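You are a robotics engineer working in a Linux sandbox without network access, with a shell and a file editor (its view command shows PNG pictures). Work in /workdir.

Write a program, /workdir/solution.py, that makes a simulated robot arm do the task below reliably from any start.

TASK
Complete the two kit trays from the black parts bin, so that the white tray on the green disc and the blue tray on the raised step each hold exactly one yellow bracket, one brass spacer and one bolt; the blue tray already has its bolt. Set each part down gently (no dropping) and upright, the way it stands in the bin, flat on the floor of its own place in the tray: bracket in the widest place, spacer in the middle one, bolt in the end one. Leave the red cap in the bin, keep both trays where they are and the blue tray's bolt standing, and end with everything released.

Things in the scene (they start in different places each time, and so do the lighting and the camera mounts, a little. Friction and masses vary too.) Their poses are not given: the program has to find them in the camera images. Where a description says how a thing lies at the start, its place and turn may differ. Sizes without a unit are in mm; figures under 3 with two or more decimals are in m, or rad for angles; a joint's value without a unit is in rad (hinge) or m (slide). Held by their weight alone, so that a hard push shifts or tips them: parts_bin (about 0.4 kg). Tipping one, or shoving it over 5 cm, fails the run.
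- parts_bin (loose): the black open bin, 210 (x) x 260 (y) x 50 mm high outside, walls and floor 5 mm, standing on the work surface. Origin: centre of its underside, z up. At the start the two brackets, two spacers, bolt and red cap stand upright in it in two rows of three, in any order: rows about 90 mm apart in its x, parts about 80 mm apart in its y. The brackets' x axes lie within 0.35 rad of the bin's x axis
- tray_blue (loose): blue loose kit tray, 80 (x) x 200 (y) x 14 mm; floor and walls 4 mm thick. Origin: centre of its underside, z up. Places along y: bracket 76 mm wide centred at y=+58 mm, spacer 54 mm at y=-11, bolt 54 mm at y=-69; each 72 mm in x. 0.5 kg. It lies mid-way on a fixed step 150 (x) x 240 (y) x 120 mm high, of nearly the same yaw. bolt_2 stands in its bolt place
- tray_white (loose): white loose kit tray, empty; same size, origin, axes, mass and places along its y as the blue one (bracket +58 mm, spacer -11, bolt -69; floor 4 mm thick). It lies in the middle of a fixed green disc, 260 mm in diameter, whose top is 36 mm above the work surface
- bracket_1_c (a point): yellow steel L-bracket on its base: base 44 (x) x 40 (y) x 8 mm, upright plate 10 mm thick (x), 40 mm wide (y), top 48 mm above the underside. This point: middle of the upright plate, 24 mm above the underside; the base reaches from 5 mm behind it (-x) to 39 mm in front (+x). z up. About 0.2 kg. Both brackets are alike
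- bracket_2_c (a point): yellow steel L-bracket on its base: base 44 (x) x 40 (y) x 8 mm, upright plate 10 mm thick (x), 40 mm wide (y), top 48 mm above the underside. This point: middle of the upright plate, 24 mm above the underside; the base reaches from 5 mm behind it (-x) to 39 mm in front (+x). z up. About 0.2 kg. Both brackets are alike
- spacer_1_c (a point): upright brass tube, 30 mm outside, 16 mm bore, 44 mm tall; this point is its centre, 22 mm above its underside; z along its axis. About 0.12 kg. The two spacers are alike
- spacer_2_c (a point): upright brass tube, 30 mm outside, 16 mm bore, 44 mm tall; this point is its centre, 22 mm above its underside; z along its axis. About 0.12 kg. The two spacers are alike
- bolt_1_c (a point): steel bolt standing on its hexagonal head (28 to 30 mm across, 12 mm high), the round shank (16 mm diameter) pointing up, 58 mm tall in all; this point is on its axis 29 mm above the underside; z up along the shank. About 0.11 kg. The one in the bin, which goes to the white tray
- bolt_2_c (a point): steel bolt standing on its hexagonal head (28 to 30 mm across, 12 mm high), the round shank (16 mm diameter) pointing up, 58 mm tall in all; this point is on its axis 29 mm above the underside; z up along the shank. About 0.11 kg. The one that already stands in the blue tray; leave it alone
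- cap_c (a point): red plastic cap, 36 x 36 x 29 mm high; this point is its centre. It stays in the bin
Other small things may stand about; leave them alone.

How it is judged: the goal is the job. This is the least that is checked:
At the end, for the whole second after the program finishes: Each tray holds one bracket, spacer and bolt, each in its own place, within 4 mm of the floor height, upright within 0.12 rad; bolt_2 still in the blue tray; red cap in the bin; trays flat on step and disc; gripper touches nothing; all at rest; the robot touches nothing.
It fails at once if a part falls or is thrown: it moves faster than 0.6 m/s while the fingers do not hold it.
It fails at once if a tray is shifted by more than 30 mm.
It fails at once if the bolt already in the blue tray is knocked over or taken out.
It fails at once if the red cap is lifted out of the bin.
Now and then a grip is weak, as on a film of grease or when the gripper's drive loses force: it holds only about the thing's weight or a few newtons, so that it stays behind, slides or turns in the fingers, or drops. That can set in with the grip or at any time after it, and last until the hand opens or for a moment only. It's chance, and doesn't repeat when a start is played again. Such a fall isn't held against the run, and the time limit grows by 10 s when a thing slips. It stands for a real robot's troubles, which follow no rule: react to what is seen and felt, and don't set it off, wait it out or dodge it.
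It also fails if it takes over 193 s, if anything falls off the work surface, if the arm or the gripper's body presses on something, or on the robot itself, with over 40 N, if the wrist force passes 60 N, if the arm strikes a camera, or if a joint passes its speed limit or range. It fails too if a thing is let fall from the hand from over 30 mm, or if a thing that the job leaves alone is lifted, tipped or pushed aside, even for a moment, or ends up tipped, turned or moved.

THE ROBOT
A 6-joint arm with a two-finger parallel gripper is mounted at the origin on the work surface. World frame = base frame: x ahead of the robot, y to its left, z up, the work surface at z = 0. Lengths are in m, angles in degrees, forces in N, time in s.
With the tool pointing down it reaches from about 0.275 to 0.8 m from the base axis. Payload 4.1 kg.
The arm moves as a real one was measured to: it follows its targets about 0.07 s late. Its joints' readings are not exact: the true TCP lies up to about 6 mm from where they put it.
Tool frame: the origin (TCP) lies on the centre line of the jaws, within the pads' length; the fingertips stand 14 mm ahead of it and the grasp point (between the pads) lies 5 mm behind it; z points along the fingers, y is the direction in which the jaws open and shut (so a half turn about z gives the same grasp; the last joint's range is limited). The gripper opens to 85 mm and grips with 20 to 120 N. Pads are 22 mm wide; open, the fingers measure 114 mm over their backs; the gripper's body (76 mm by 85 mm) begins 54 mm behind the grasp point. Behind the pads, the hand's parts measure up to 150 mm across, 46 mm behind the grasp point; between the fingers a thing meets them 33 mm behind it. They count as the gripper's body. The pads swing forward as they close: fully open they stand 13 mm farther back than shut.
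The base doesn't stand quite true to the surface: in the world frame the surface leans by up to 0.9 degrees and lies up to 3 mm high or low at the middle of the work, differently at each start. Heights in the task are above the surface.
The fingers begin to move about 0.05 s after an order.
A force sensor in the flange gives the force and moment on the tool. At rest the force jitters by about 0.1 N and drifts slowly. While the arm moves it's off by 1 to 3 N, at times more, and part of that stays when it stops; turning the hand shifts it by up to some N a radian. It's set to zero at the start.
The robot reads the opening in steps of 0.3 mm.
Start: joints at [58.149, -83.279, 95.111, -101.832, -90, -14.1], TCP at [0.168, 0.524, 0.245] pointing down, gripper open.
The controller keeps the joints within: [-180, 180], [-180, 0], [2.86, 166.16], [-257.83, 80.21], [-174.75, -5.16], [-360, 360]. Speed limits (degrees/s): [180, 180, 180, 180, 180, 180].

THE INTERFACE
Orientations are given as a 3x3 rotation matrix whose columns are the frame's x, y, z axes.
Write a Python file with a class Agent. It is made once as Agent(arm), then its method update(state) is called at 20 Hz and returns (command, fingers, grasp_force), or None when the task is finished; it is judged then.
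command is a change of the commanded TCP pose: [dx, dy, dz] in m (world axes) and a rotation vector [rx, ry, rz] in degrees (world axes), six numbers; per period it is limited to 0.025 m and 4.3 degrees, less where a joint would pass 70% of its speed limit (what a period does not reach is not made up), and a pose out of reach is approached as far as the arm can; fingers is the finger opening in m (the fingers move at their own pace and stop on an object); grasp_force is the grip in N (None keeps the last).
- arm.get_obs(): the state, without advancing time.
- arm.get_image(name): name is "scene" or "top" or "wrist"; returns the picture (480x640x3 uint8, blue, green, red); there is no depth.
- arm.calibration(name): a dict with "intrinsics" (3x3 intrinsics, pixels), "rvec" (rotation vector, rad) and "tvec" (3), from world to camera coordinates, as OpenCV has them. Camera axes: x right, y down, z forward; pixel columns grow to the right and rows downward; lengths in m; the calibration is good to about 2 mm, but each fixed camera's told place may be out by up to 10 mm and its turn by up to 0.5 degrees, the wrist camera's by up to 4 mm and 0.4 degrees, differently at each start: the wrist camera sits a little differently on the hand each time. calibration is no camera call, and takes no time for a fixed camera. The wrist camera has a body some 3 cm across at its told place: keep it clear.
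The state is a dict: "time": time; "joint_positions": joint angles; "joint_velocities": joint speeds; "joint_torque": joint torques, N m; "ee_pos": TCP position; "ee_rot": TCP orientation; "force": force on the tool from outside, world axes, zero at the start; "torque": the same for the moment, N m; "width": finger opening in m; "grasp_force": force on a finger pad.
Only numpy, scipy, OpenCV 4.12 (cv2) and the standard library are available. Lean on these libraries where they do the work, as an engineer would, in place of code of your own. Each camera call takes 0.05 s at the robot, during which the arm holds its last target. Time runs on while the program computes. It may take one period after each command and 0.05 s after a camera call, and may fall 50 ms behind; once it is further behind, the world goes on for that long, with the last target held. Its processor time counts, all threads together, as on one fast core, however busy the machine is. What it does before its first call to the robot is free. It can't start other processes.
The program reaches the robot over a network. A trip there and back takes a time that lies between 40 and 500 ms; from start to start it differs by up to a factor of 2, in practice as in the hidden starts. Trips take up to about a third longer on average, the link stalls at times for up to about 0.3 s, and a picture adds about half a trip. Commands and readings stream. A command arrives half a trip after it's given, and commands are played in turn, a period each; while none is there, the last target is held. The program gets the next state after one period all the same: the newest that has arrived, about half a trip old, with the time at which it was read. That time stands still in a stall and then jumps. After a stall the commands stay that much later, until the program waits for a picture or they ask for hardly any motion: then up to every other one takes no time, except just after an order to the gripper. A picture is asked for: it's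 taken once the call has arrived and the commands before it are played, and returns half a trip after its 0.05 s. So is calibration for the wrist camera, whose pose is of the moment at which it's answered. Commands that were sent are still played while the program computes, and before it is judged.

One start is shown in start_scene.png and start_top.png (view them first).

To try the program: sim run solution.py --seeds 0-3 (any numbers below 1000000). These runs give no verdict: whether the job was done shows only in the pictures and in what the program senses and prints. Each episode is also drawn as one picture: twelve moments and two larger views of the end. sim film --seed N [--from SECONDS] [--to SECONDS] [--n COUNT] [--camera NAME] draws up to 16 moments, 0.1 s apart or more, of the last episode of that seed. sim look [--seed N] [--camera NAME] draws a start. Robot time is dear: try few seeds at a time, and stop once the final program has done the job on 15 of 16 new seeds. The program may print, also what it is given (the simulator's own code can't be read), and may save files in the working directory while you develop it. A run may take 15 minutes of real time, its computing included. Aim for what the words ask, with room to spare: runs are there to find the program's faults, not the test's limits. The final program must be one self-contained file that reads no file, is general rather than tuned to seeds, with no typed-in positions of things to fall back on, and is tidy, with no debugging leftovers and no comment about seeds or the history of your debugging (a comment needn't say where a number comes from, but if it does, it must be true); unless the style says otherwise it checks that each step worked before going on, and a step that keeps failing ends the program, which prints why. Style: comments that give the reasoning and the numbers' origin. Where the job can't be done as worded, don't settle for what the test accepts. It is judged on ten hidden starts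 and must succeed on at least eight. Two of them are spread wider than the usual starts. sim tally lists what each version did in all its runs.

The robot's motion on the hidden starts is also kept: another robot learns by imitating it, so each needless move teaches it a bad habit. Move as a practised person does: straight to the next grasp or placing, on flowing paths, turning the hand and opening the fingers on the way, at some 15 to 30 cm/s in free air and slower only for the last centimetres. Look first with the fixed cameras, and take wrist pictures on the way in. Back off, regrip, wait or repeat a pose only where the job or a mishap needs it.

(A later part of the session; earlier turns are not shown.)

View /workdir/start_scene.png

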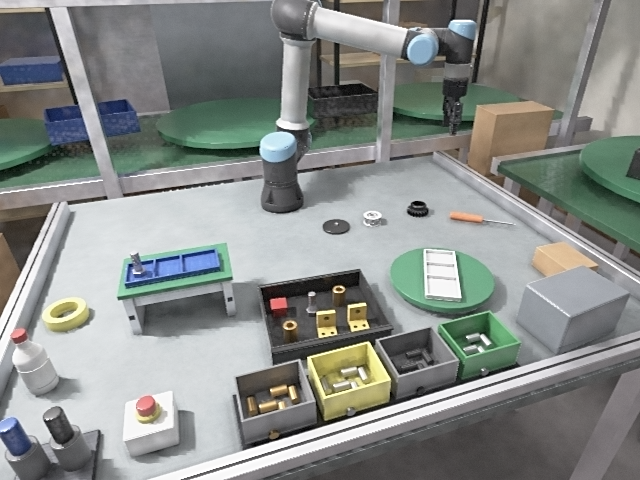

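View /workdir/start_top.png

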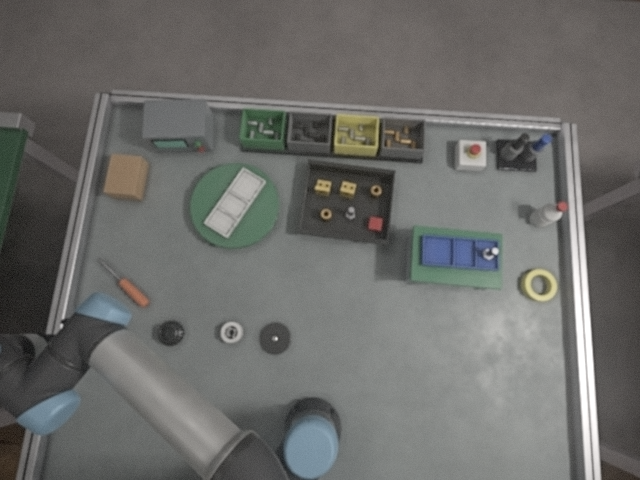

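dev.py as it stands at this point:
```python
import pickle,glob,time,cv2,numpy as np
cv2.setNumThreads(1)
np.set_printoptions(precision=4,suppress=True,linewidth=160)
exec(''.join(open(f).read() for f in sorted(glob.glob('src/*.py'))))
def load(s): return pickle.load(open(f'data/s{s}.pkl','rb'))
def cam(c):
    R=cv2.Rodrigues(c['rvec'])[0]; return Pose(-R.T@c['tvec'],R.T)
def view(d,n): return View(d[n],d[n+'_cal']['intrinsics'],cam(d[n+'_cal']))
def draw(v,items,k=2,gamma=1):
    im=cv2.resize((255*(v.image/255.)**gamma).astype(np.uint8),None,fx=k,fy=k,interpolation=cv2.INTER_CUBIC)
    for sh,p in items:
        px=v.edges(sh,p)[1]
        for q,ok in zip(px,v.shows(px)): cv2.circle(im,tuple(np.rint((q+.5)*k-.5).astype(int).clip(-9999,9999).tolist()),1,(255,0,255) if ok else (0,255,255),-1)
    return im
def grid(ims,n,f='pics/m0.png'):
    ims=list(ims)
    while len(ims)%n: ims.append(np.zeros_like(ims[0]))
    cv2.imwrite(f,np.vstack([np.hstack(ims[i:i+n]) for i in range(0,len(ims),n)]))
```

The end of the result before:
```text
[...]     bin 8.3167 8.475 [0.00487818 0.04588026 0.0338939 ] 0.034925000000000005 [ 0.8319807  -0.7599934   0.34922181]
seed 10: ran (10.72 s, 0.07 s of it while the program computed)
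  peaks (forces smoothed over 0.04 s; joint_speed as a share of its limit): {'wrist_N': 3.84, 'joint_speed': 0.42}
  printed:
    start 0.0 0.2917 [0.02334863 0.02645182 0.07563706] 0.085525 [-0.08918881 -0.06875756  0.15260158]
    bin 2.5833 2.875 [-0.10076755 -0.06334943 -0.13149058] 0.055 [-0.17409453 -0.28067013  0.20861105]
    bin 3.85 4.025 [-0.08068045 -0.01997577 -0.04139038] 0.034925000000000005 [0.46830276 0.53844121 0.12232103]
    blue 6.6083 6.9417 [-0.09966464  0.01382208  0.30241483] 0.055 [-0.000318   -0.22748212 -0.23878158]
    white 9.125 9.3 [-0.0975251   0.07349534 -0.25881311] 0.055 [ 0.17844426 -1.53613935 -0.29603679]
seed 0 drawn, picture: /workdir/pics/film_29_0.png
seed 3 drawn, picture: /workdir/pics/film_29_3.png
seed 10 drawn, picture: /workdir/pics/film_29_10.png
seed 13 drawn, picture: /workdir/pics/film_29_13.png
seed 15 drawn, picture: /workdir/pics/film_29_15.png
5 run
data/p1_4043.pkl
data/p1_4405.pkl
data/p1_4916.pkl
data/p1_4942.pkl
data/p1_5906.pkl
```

```bash
cd /workdir; python3 -c "
from dev import *
ims=[]
for f in sorted(glob.glob('data/p1_*'))[1:]:
    d=pickle.load(open(f,'rb'))
    P=sorted(d['pics'][1:],key=lambda p:p['tag'])
    ims+=[p['wrist'] for p in P if p['tag']=='bin']+[P[2+len(ims)//3%2]['wrist']]
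grid(ims,3)
for st,c in d['log'][25:62]: print(round(st['time'],3),st['ee_pos'],c,st['width'],st['force'])
"
```

View /workdir/pics/m0.png

```text
1.683 [0.3995 0.4213 0.2635] [0.4357 0.4052 0.2624] 0.055 [0.847  0.2088 0.3307]
1.733 [0.4123 0.4157 0.2631] [0.4485 0.3996 0.2621] 0.055 [ 1.1411 -0.8687  0.7278]
1.783 [0.4251 0.41   0.2627] [0.4613 0.3939 0.2616] 0.055 [-0.1479 -0.028  -0.5991]
1.833 [0.4379 0.4043 0.2624] [0.4741 0.3882 0.261 ] 0.055 [-0.4826 -1.3864  0.0195]
1.883 [0.4507 0.3987 0.262 ] [0.4868 0.3826 0.26  ] 0.055 [-0.5814 -0.7522 -1.8151]
1.925 [0.4614 0.394  0.2616] [0.4981 0.3776 0.2588] 0.055 [ 0.0398 -0.7614 -0.734 ]
1.975 [0.4742 0.3883 0.2609] [0.5072 0.3736 0.2573] 0.055 [ 0.042  -0.8093  0.2324]
2.025 [0.4866 0.3828 0.26  ] [0.5142 0.3705 0.2555] 0.055 [-0.7082  0.1002  0.3592]
2.075 [0.4977 0.3778 0.2587] [0.5189 0.3684 0.2533] 0.055 [-0.262   0.0205  0.0261]
2.133 [0.5083 0.3731 0.2569] [0.5209 0.3675 0.2513] 0.055 [-0.0139 -1.0368  0.1992]
2.175 [0.514  0.3705 0.2553] [0.5215 0.3673 0.25  ] 0.055 [ 0.2677 -0.2429 -0.6457]
2.467 [0.5215 0.3672 0.2499] [0.5215 0.3671 0.2515] 0.055 [-0.4853 -0.2773 -0.0857]
2.525 [0.5215 0.3672 0.25  ] [0.5217 0.3661 0.2543] 0.055 [-0.4316 -0.1888 -0.6196]
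2.567 [0.5214 0.3671 0.2505] [0.5223 0.3627 0.2583] 0.055 [-0.4917 -0.2153 -0.6483]
2.625 [0.5215 0.3667 0.2521] [0.5236 0.3563 0.2618] 0.055 [ 0.3009  0.2461 -1.63  ]
2.675 [0.5217 0.3651 0.2549] [0.5253 0.3472 0.2645] 0.055 [-0.1863  0.9909 -2.0509]
2.725 [0.5225 0.3613 0.2586] [0.5275 0.3357 0.2664] 0.055 [ 0.3299  1.2667 -0.678 ]
2.775 [0.5239 0.3545 0.262 ] [0.5301 0.3222 0.2675] 0.055 [0.3359 0.7822 0.1569]
2.817 [0.5254 0.3469 0.2643] [0.5327 0.3086 0.268 ] 0.055 [-0.1124  1.3451 -0.0723]
2.875 [0.5281 0.3334 0.2666] [0.5354 0.2949 0.2679] 0.055 [-0.1249 -0.0422 -0.6134]
2.925 [0.5307 0.32   0.2676] [0.538  0.2812 0.2676] 0.055 [-0.2674  0.2341 -0.798 ]
2.967 [0.5329 0.3086 0.268 ] [0.5406 0.2675 0.2672] 0.055 [ 0.5058 -0.4196 -1.0041]
3.025 [0.5359 0.2926 0.268 ] [0.5432 0.2539 0.2668] 0.055 [-0.1641 -0.4331 -0.0541]
3.075 [0.5385 0.2789 0.2676] [0.5459 0.2402 0.2665] 0.055 [-1.9004 -0.7003  0.0143]
3.125 [0.5412 0.2652 0.2672] [0.5485 0.2265 0.2661] 0.055 [-1.5153  0.8963 -0.972 ]
3.175 [0.5438 0.2515 0.2668] [0.5511 0.2128 0.2657] 0.055 [-0.3948  1.5434 -0.9698]
3.225 [0.5464 0.2378 0.2664] [0.5538 0.1992 0.2653] 0.055 [-0.1494 -0.6973 -0.268 ]
3.267 [0.5486 0.2265 0.2662] [0.5564 0.1855 0.2649] 0.055 [ 0.0471  0.3347 -0.6807]
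3.317 [0.5512 0.2128 0.2657] [0.559  0.1718 0.2646] 0.055 [ 0.6812 -0.7278  0.0122]
3.375 [0.5543 0.1968 0.2653] [0.5616 0.1581 0.2642] 0.055 [-0.5322 -0.0336 -0.4688]
3.417 [0.5565 0.1854 0.265 ] [0.5643 0.1445 0.2638] 0.055 [-0.5694  0.6414 -0.0898]
3.467 [0.5591 0.1717 0.2646] [0.5669 0.1308 0.2634] 0.055 [-0.5211  0.4378 -0.4694]
3.525 [0.5622 0.1558 0.2641] [0.5695 0.1171 0.263 ] 0.055 [-0.4842  0.7597 -0.5411]
3.575 [0.5648 0.1421 0.2638] [0.5721 0.1034 0.2627] 0.055 [-1.1553  0.891   0.2226]
3.617 [0.567  0.1307 0.2635] [0.5747 0.09   0.2623] 0.055 [-0.1809  0.1715 -0.6738]
3.675 [0.5701 0.1148 0.263 ] [0.5769 0.0786 0.2617] 0.055 [-0.5329  0.414  -0.276 ]
3.725 [0.5727 0.1012 0.2627] [0.5788 0.0686 0.2605] 0.055 [0.2473 0.8969 0.2931]
```

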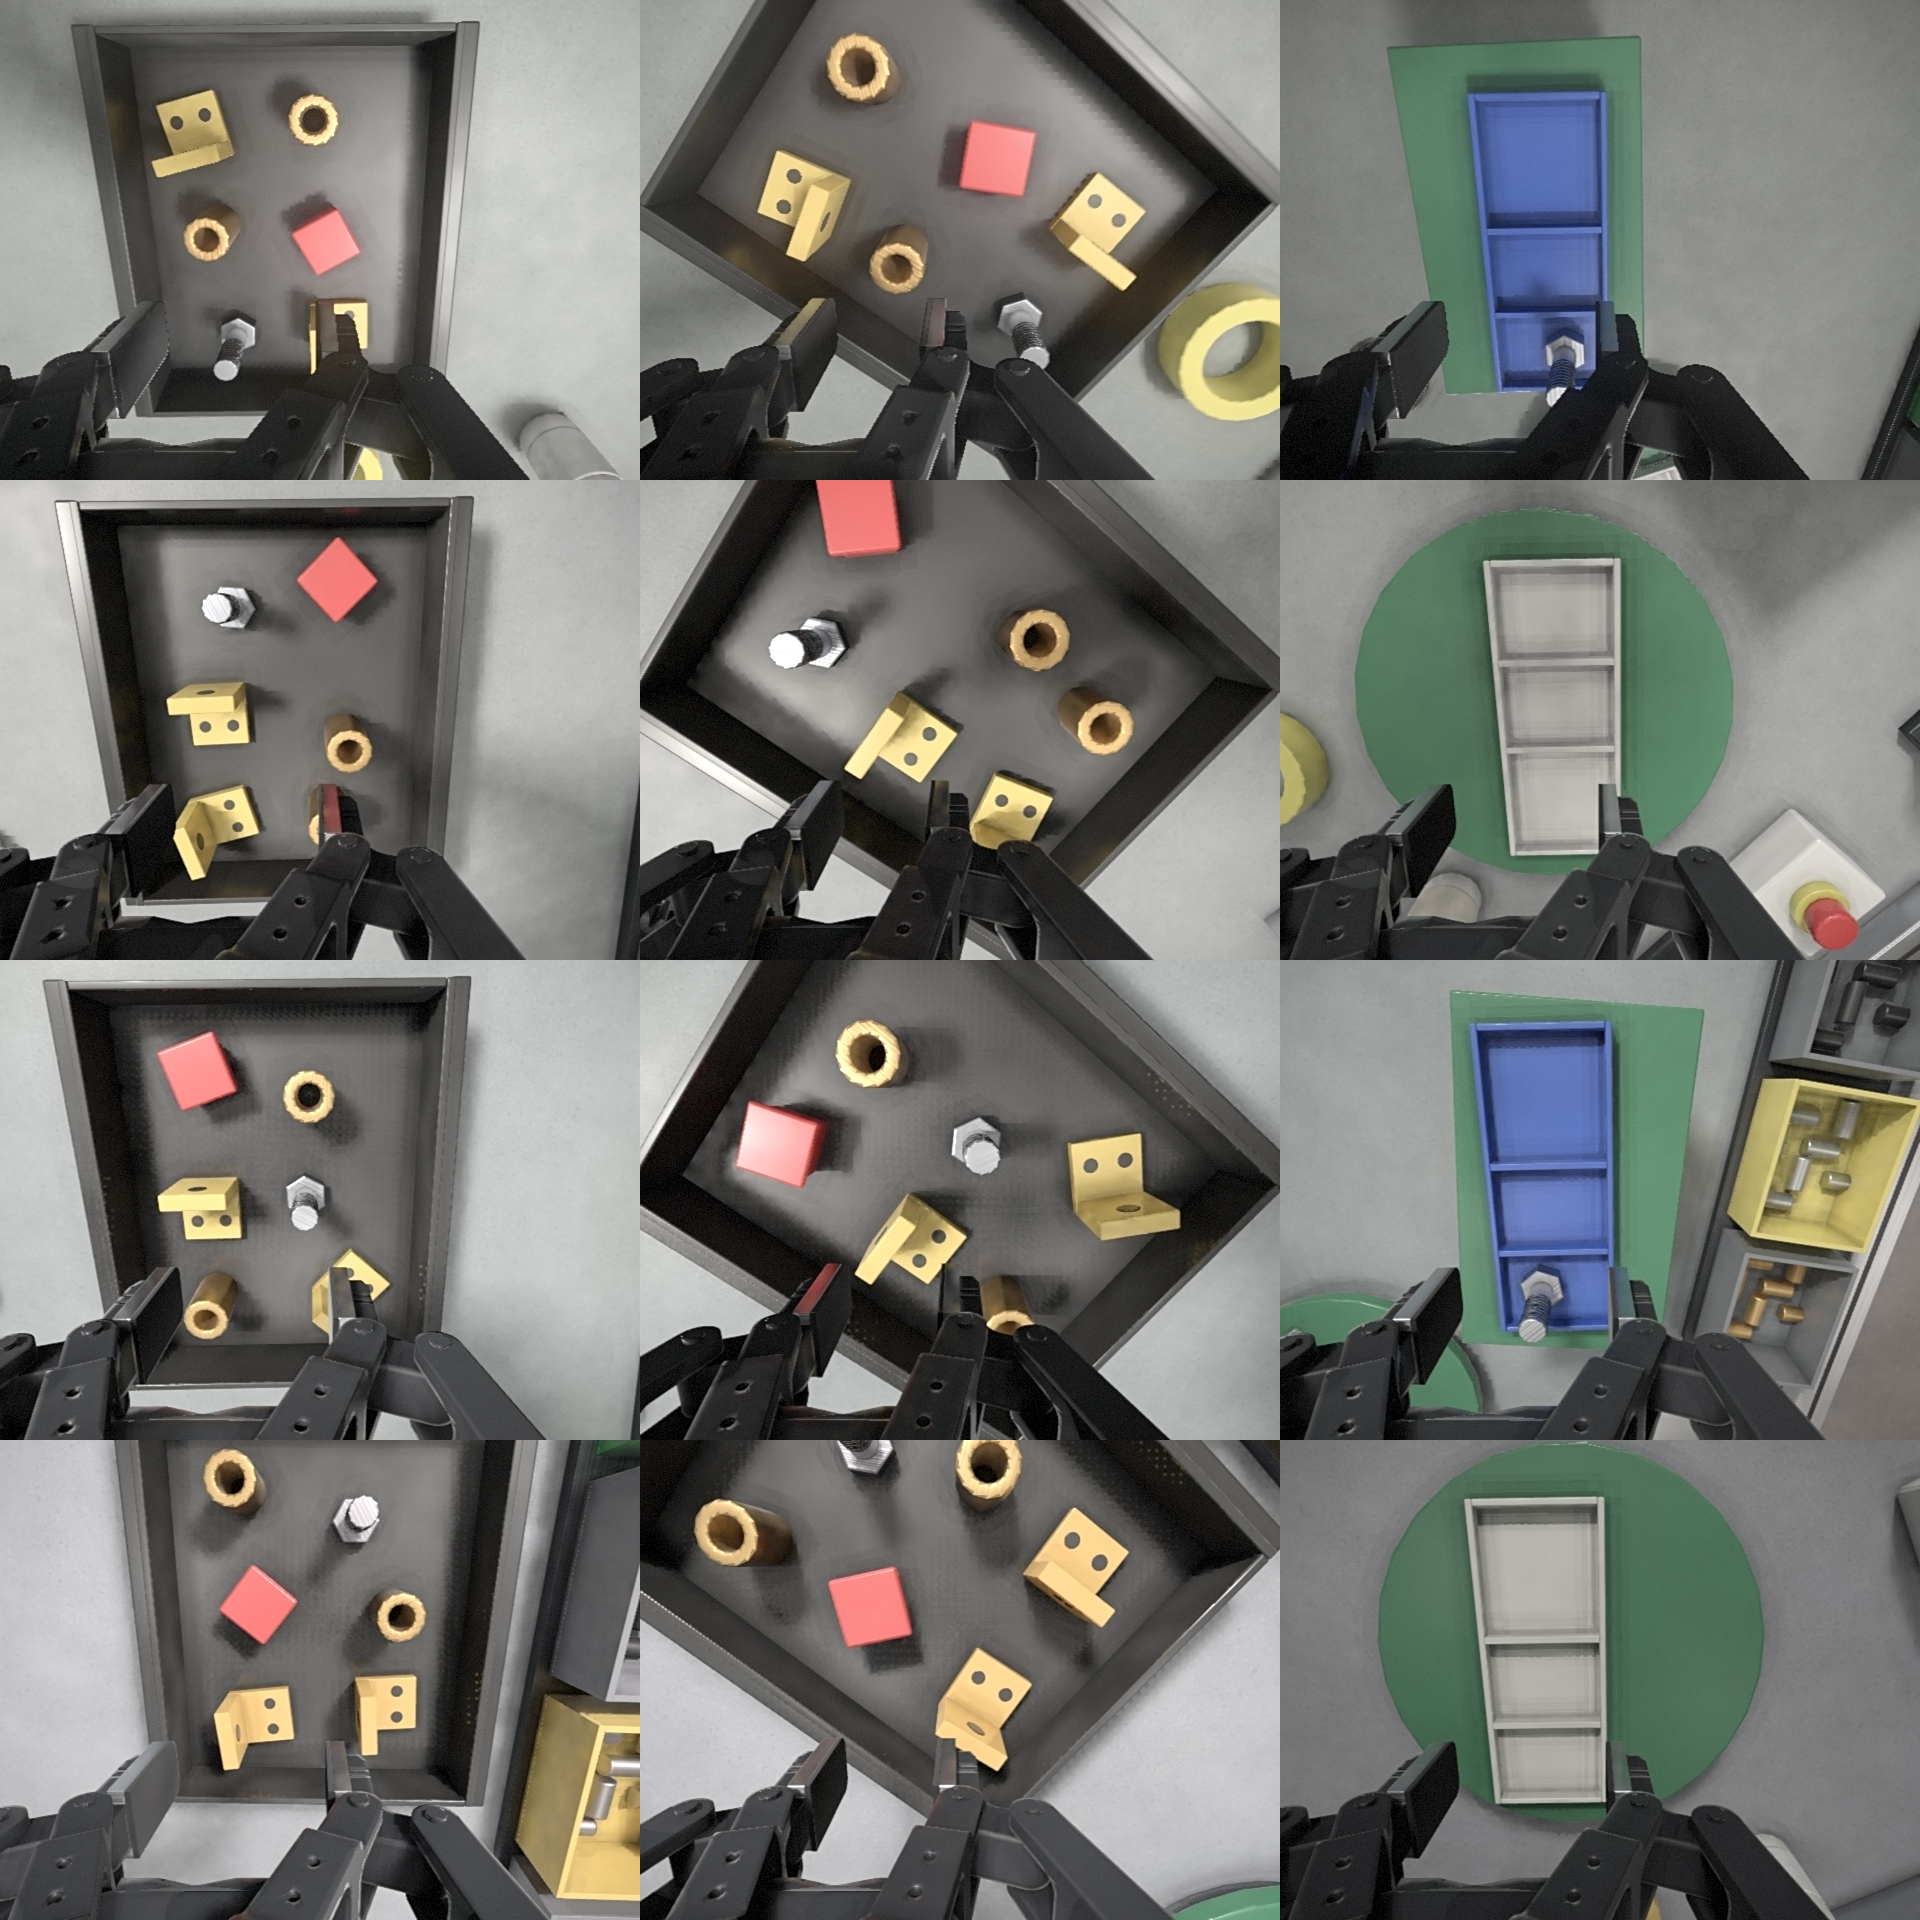

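```bash
cd /workdir; cat > src/30_hand.py <<'E'


# --------------------------------------------------------------------------
# The hand: what it hides from its camera and how much room it takes
# --------------------------------------------------------------------------

def fingertip(opening):
    """Fingertips' distance ahead of the TCP in mm, for an opening in mm.

    The pads ride on a parallelogram: 14 mm ahead when shut, 13 mm less when open.
    """
    return 14.0 - 13.0 * (max(opening - 10, 0) / 75) ** 2


def hand_solids(opening):
    """Convex pieces of the fingers and body in the tool frame, in m.

    The sizes are the task's; the links between them were matched to wrist pictures.
    """
    gap, tip = opening / MM / 2, fingertip(opening / MM)
    finger = [np.r_[rectangle(-11, 11, gap, gap + 8, tip), block(-11, 11, gap, gap + 14.5, tip - 12, tip - 42)],
              np.r_[block(-19.5, 19.5, gap + 2, gap + 15, tip - 38, tip - 50), rectangle(-19.5, 19.5, 5, 22, -88)],
              np.r_[rectangle(-14, 14, gap + 5, gap + 15, tip - 38), block(-14, 14, gap + 12, gap + 33, tip - 46, tip - 58),
                    rectangle(-14, 14, 40, 70, -100)]]
    body = [np.r_[rectangle(-20, 20, -20, 20, -59), block(-38, 38, -42.5, 42.5, -85, -150)]]
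    return [solid * MM for solid in finger + [solid * (1, -1, 1) for solid in finger] + body]


def pad_shape(opening):
    """The two 22 x 37.5 mm pads, as a target for finding the camera's true place on the hand."""
    gap, tip = opening / MM / 2, fingertip(opening / MM)
    pads = [block(-11, 11, side * gap, side * (gap + 6.5), tip - 37.5, tip) for side in (-1, 1)]
    return Shape(sum(map(prism_edges, pads), []), pads + [solid / MM for solid in hand_solids(opening)[1::3]], spacing=1.5)
E
cat > t2.py <<'E'
from dev import *
ims=[]
def hv(p):
    st=p['state'];H=Pose(st['ee_pos'],st['ee_rot']);v=view(p,'wrist');v.camera=H.inverse()*v.camera;return v
T=[]
for s in range(24):
    d=load(s);v=hv(d);sh=pad_shape(d['state']['width'])
    sc,p=v.search(sh,[Pose((0,0,z)) for z in (-.003,0,.003)],.006)[0]
    p,sup=v.refine(sh,p,(.003,.003,.003,0,0,0));T.append(p.pos*1000);print(s,round(sc,2),round(sup,2),p.pos*1000)
    if s<4: ims.append(draw(v,[(sh,p)],3,.6)[870:1380,0:1400])
print(np.mean(T,0),np.std(T,0))
d=pickle.load(open('data/p1_5906.pkl','rb'))
for p in (d['pics'][0],d['pics'][1],d['pics'][3]):
    v=hv(p);w=p['state']['width'];sh=pad_shape(w)
    im=draw(v,[(sh,Pose(T[3]/1000))],2,.6)
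    for so in hand_solids(w): cv2.polylines(im,[cv2.convexHull((2*v.project(so+T[3]/1000)).astype(np.int32))],True,(0,255,0))
    ims.append(cv2.copyMakeBorder(im[-510:],0,0,0,120,0))
grid(ims,2)
E
python3 t2.py
```

View /workdir/pics/m0.png

```text
0 0.63 0.79 [-3.5862  0.9503 -2.7312]
1 0.52 0.73 [-3.0145 -3.0406 -2.1506]
2 0.65 0.7 [-4.2118  0.0312 -0.6995]
3 0.56 0.68 [-1.1225 -0.2064 -3.0393]
4 0.56 0.68 [-0.7541 -0.301   0.3613]
5 0.64 0.78 [1.451  0.5026 0.6419]
6 0.58 0.69 [-1.424   0.8363 -2.6252]
7 0.56 0.69 [-1.5308 -1.4317 -2.3278]
8 0.55 0.72 [-2.1854 -1.9117 -3.143 ]
9 0.62 0.82 [-1.4464  1.141  -2.4401]
10 0.59 0.68 [-3.7048 -2.7623  0.1415]
11 0.6 0.78 [-4.45    0.636   1.9709]
12 0.57 0.78 [-0.0332 -0.6471 -3.6456]
13 0.6 0.69 [-1.4965  1.4955 -2.9811]
14 0.51 0.71 [-3.1234  0.6054 -0.4665]
15 0.52 0.72 [-0.6405 -3.977  -2.2854]
16 0.49 0.66 [-3.3455 -1.0922 -3.4351]
17 0.6 0.83 [ 1.1473 -1.1536 -3.7238]
18 0.59 0.7 [-3.3569  0.1311 -3.96  ]
19 0.52 0.65 [-2.1153 -2.5553 -1.0006]
20 0.57 0.73 [-1.2678 -0.2447 -2.9722]
21 0.53 0.74 [-0.0672 -0.2636 -2.3532]
22 0.57 0.68 [-2.9811  0.1568 -0.1533]
23 0.58 0.71 [-2.1143 -0.1516 -2.5398]
[-1.8906 -0.5522 -1.8982] [1.5577 1.4001 1.5644]
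```

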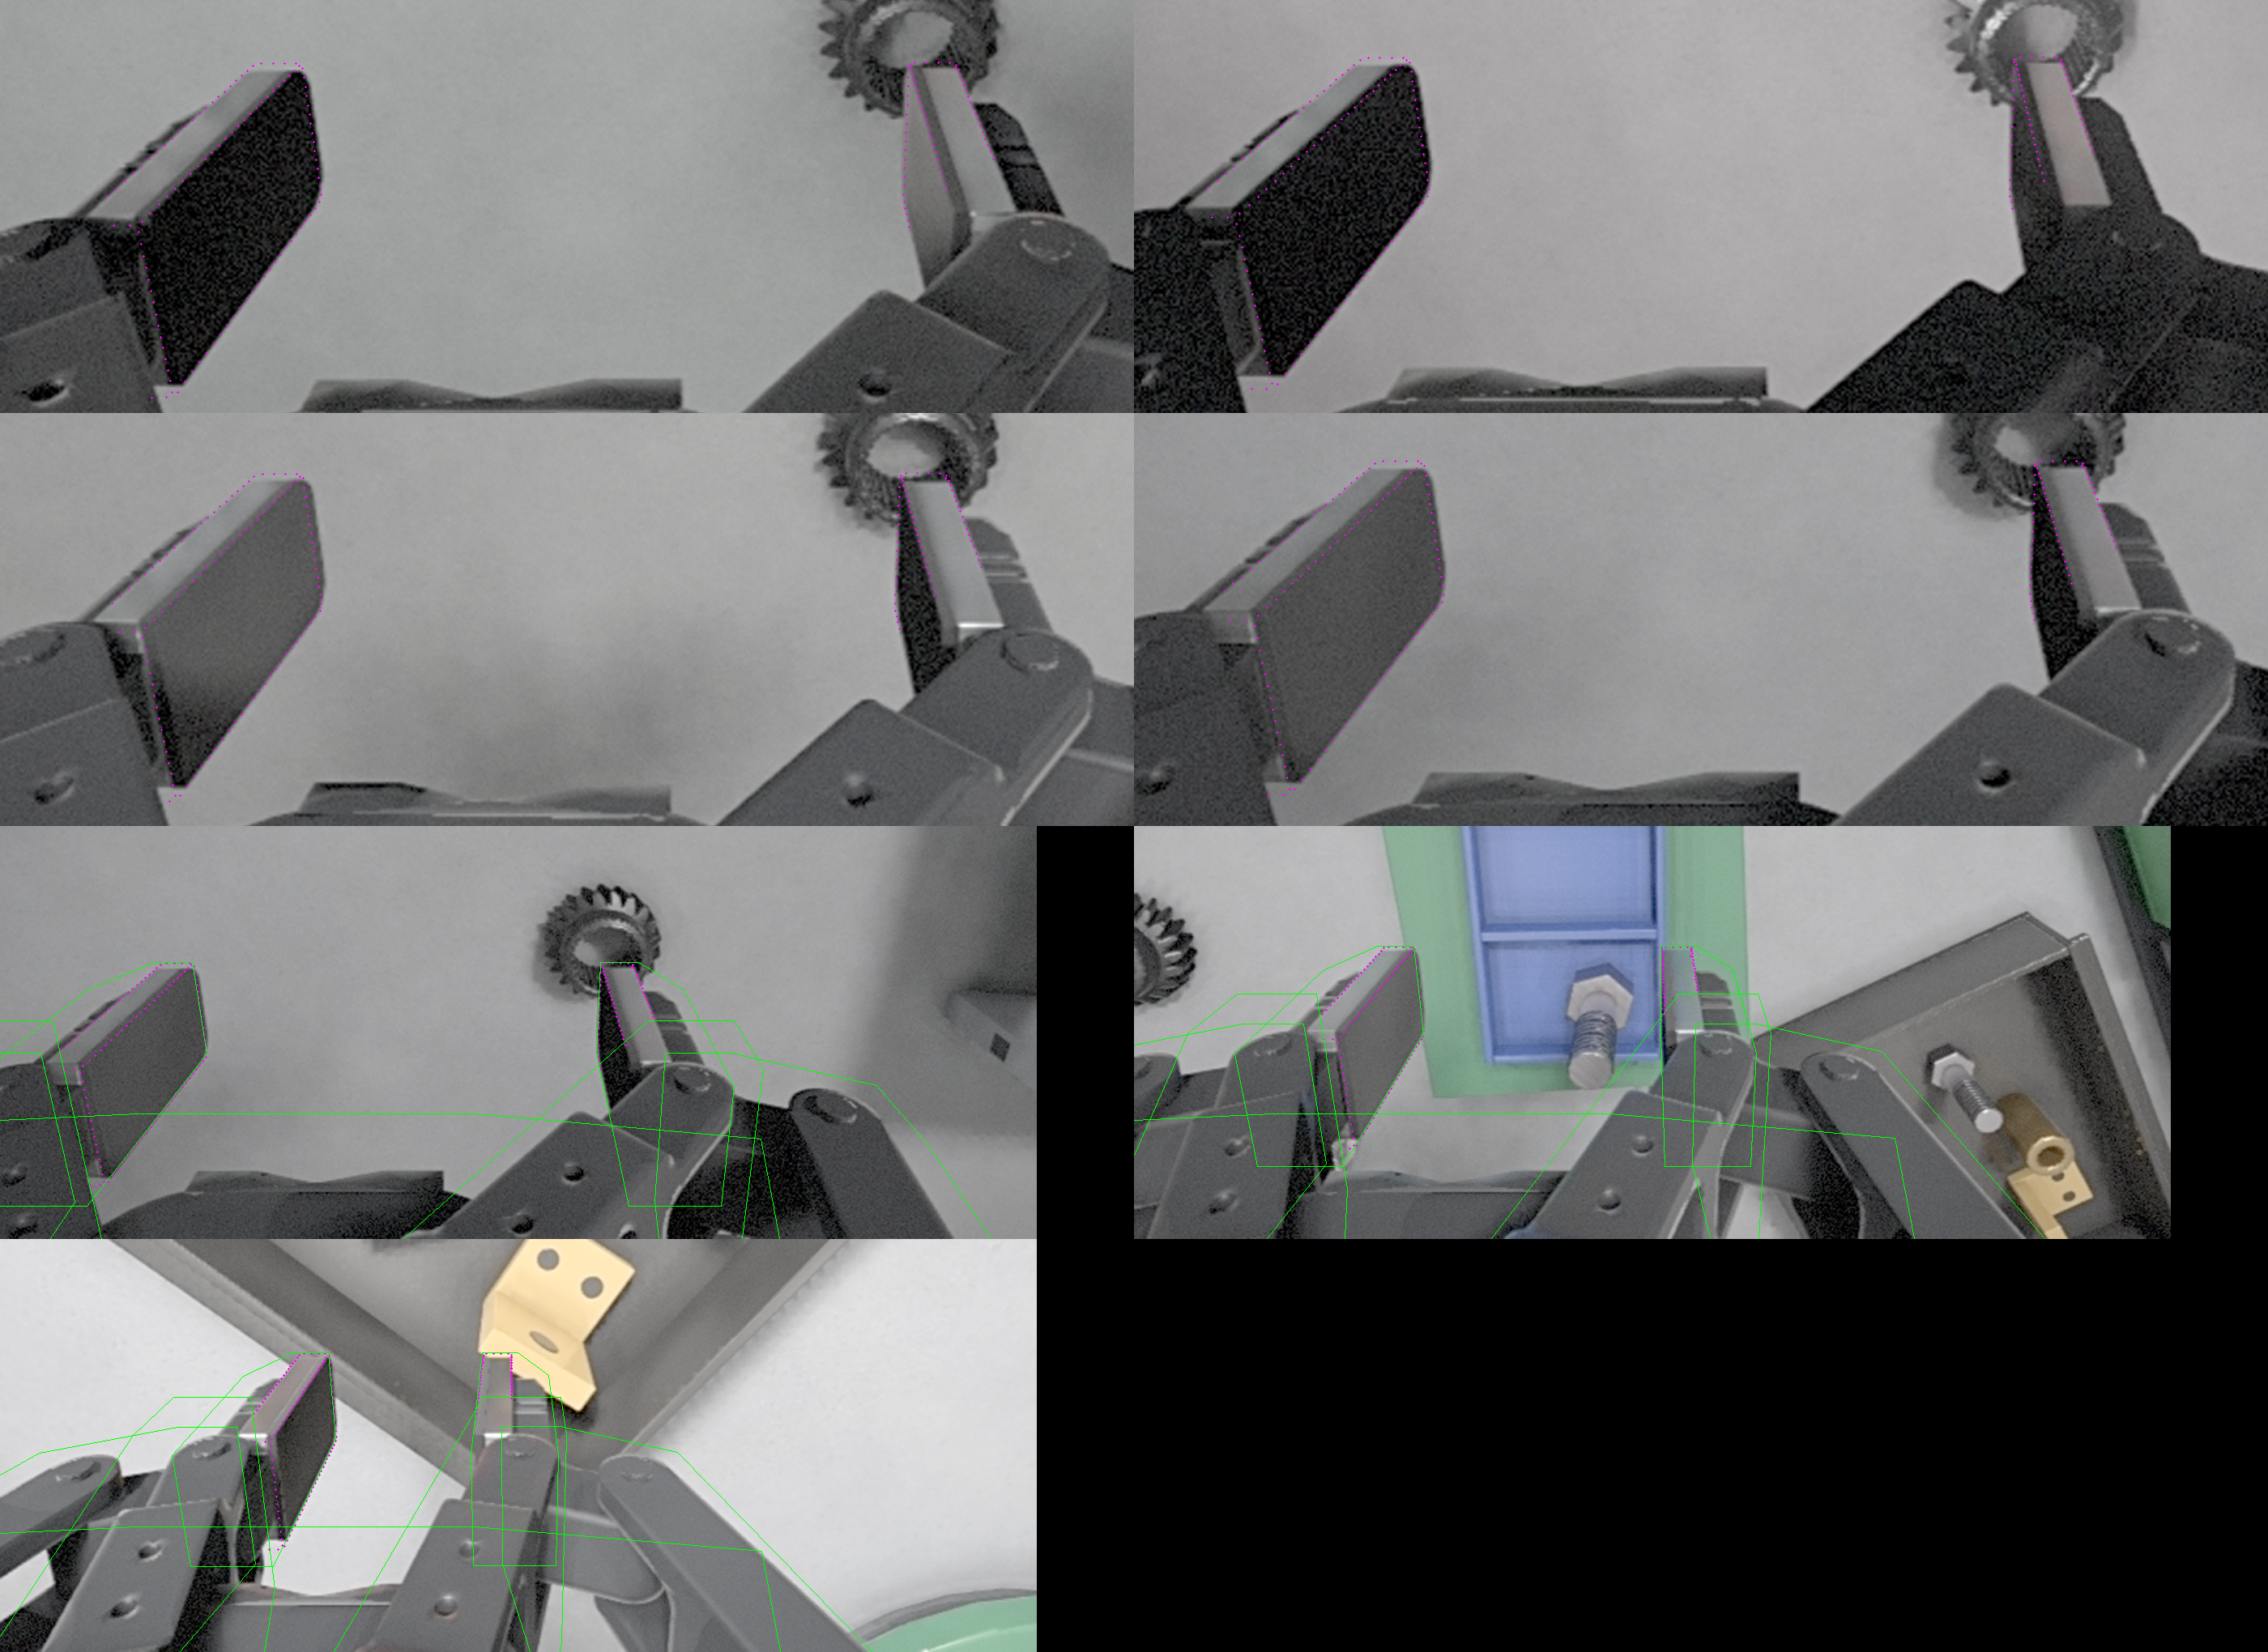

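```bash
cd /workdir; cat > t3.py <<'E'
from dev import *
from scipy.optimize import least_squares
def hv(p):
    st=p['state'];H=Pose(st['ee_pos'],st['ee_rot']);v=view(p,'wrist');v.camera=H.inverse()*v.camera;return v
V=[hv(load(s)) for s in range(24)]
def segs(q):
    hw,gap,th,tip,L,gapb=q
    P=lambda x,s,o,b:np.array([x*hw,s*((gapb if b else gap)+o*th),tip-b*L])
    # left pad(-): tip top edge, outer long edge, inner tip edge, lower long edge ; right: tip top, inner tip edge, outer long, inner far long
    return [(P(1,-1,.15,0),P(1,-1,.85,0)),(P(1,-1,1,0)*.95+.05*P(1,-1,1,1),P(1,-1,1,0)*.7+.3*P(1,-1,1,1)),(P(.8,-1,0,0),P(-.8,-1,0,0)),(P(-1,-1,0,0)*.9+.1*P(-1,-1,0,1),P(-1,-1,0,0)*.1+.9*P(-1,-1,0,1)),
     (P(1,1,.15,0),P(1,1,.85,0)),(P(.8,1,0,0),P(-.8,1,0,0)),(P(1,1,1,0)*.95+.05*P(1,1,1,1),P(1,1,1,0)*.2+.8*P(1,1,1,1)),(P(-1,1,0,0)*.9+.1*P(-1,1,0,1),P(-1,1,0,0)*.45+.55*P(-1,1,0,1))]
N=[5,5,10,14,5,10,12,8]
def pts(q): 
    S=segs(q);return np.vstack([np.linspace(a,b,n) for (a,b),n in zip(S,N)])*MM,np.vstack([np.tile((b-a)/np.linalg.norm(b-a),(n,1)) for (a,b),n in zip(S,N)])
q=np.array([11,42.75,6.5,1,37.5,42.75]);T=[]
for v in V:
    sh=pad_shape(.0855);p=v.search(sh,[Pose((0,0,z)) for z in (-.003,0,.003)],.006)[0][1];T.append(v.refine(sh,p,(.003,.003,.003,0,0,0))[0].pos*1000)
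T=np.array(T)
for it,reach in enumerate((4,3,3,2,2)):
    P,Tn=pts(q);obs=[]
    for v,t in zip(V,T):
        px=v.project(P+t*MM);a=v.project(P+t*MM+Tn*MM)-px;n=a[:,::-1]*(1,-1)/np.linalg.norm(a,axis=1)[:,None]
        o,c=v.edge_offsets(px,n,reach);obs.append((px+o[:,None]*n,n,c))
    def res(x):
        P=pts(np.r_[x[:4],37.5,x[4]])[0];T=x[5:].reshape(-1,3)
        return np.concatenate([((v.project(P+t*MM)-e)*n).sum(1)*c for v,t,(e,n,c) in zip(V,T,obs)]+[T.mean(0)*3])
    r=least_squares(res,np.r_[q[[0,1,2,3,5]],T.ravel()],loss='soft_l1',f_scale=.5);q=np.r_[r.x[:4],37.5,r.x[4]];T=r.x[5:].reshape(-1,3)
    print(q,T.mean(0),T.std(0),np.median(np.abs(r.fun)))
R=r.fun[:-3].reshape(24,-1);print([np.median(x).round(2) for x in np.split(R,np.cumsum(N)[:-1],axis=1)]);print(np.linalg.norm(T,axis=1));print(T.T)
E
python3 t3.py
```

```text
[ 9.93   41.371   6.898  -4.3221 37.5    41.3384] [-0.0663  0.3033 -0.    ] [1.5077 1.3706 1.6746] 0.28298011026846276
[ 9.6979 41.2545  7.0505 -4.5427 37.5    41.2119] [-0.0591  0.3714  0.    ] [1.5257 1.3706 1.6655] 0.23999172984085124
[ 9.6688 41.2513  7.0922 -4.5406 37.5    41.1741] [-0.0554  0.3764 -0.    ] [1.5312 1.37   1.6607] 0.2362661685656901
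[ 9.6549 41.2444  7.084  -4.5464 37.5    41.1732] [-0.0551  0.3857  0.    ] [1.5306 1.3693 1.6539] 0.21371160073250073
[ 9.6556 41.2437  7.0752 -4.5493 37.5    41.1801] [-0.0554  0.3879  0.    ] [1.5286 1.369  1.6522] 0.2112837539518692
[np.float64(-0.28), np.float64(1.76), np.float64(-0.16), np.float64(-0.03), np.float64(0.02), np.float64(-0.06), np.float64(0.15), np.float64(-0.15)]
[2.492  2.3366 3.0268 1.4588 4.062  4.422  2.5994 0.563  1.6835 2.0691 3.4167 3.8587 2.5512 2.5446 1.891  3.5579 1.8765 3.2573 2.5622 1.8273 1.2482 1.7415
 2.5719 2.457 ]
[[-1.585  -1.1456 -2.312   0.742   0.9785  3.2578  0.2974  0.2218 -0.11    0.39   -1.8501 -2.6261  1.8276  0.2844 -1.2045  1.0837 -1.5501  2.9451 -1.6453
  -0.2503  0.6694  1.6091 -1.1203 -0.2366]
 [ 1.7852 -2.0363  1.0549  0.763   0.5886  1.3653  1.7117 -0.5137 -0.9355  2.0309 -1.8222  1.4977  0.361   2.4647  1.4576 -2.9804 -0.155  -0.2123  1.0292
  -1.5152  0.7252  0.6406  1.0856  0.9194]
 [-0.7147  0.024   1.6442 -0.9976  3.8982  2.6602 -1.9335 -0.0621 -1.3953  0.0673  2.2205  2.3979 -1.743  -0.5653  0.0194 -1.6128 -1.0461 -1.3751 -1.6729
   0.9903 -0.7643  0.1823  2.0448 -2.2661]]
```

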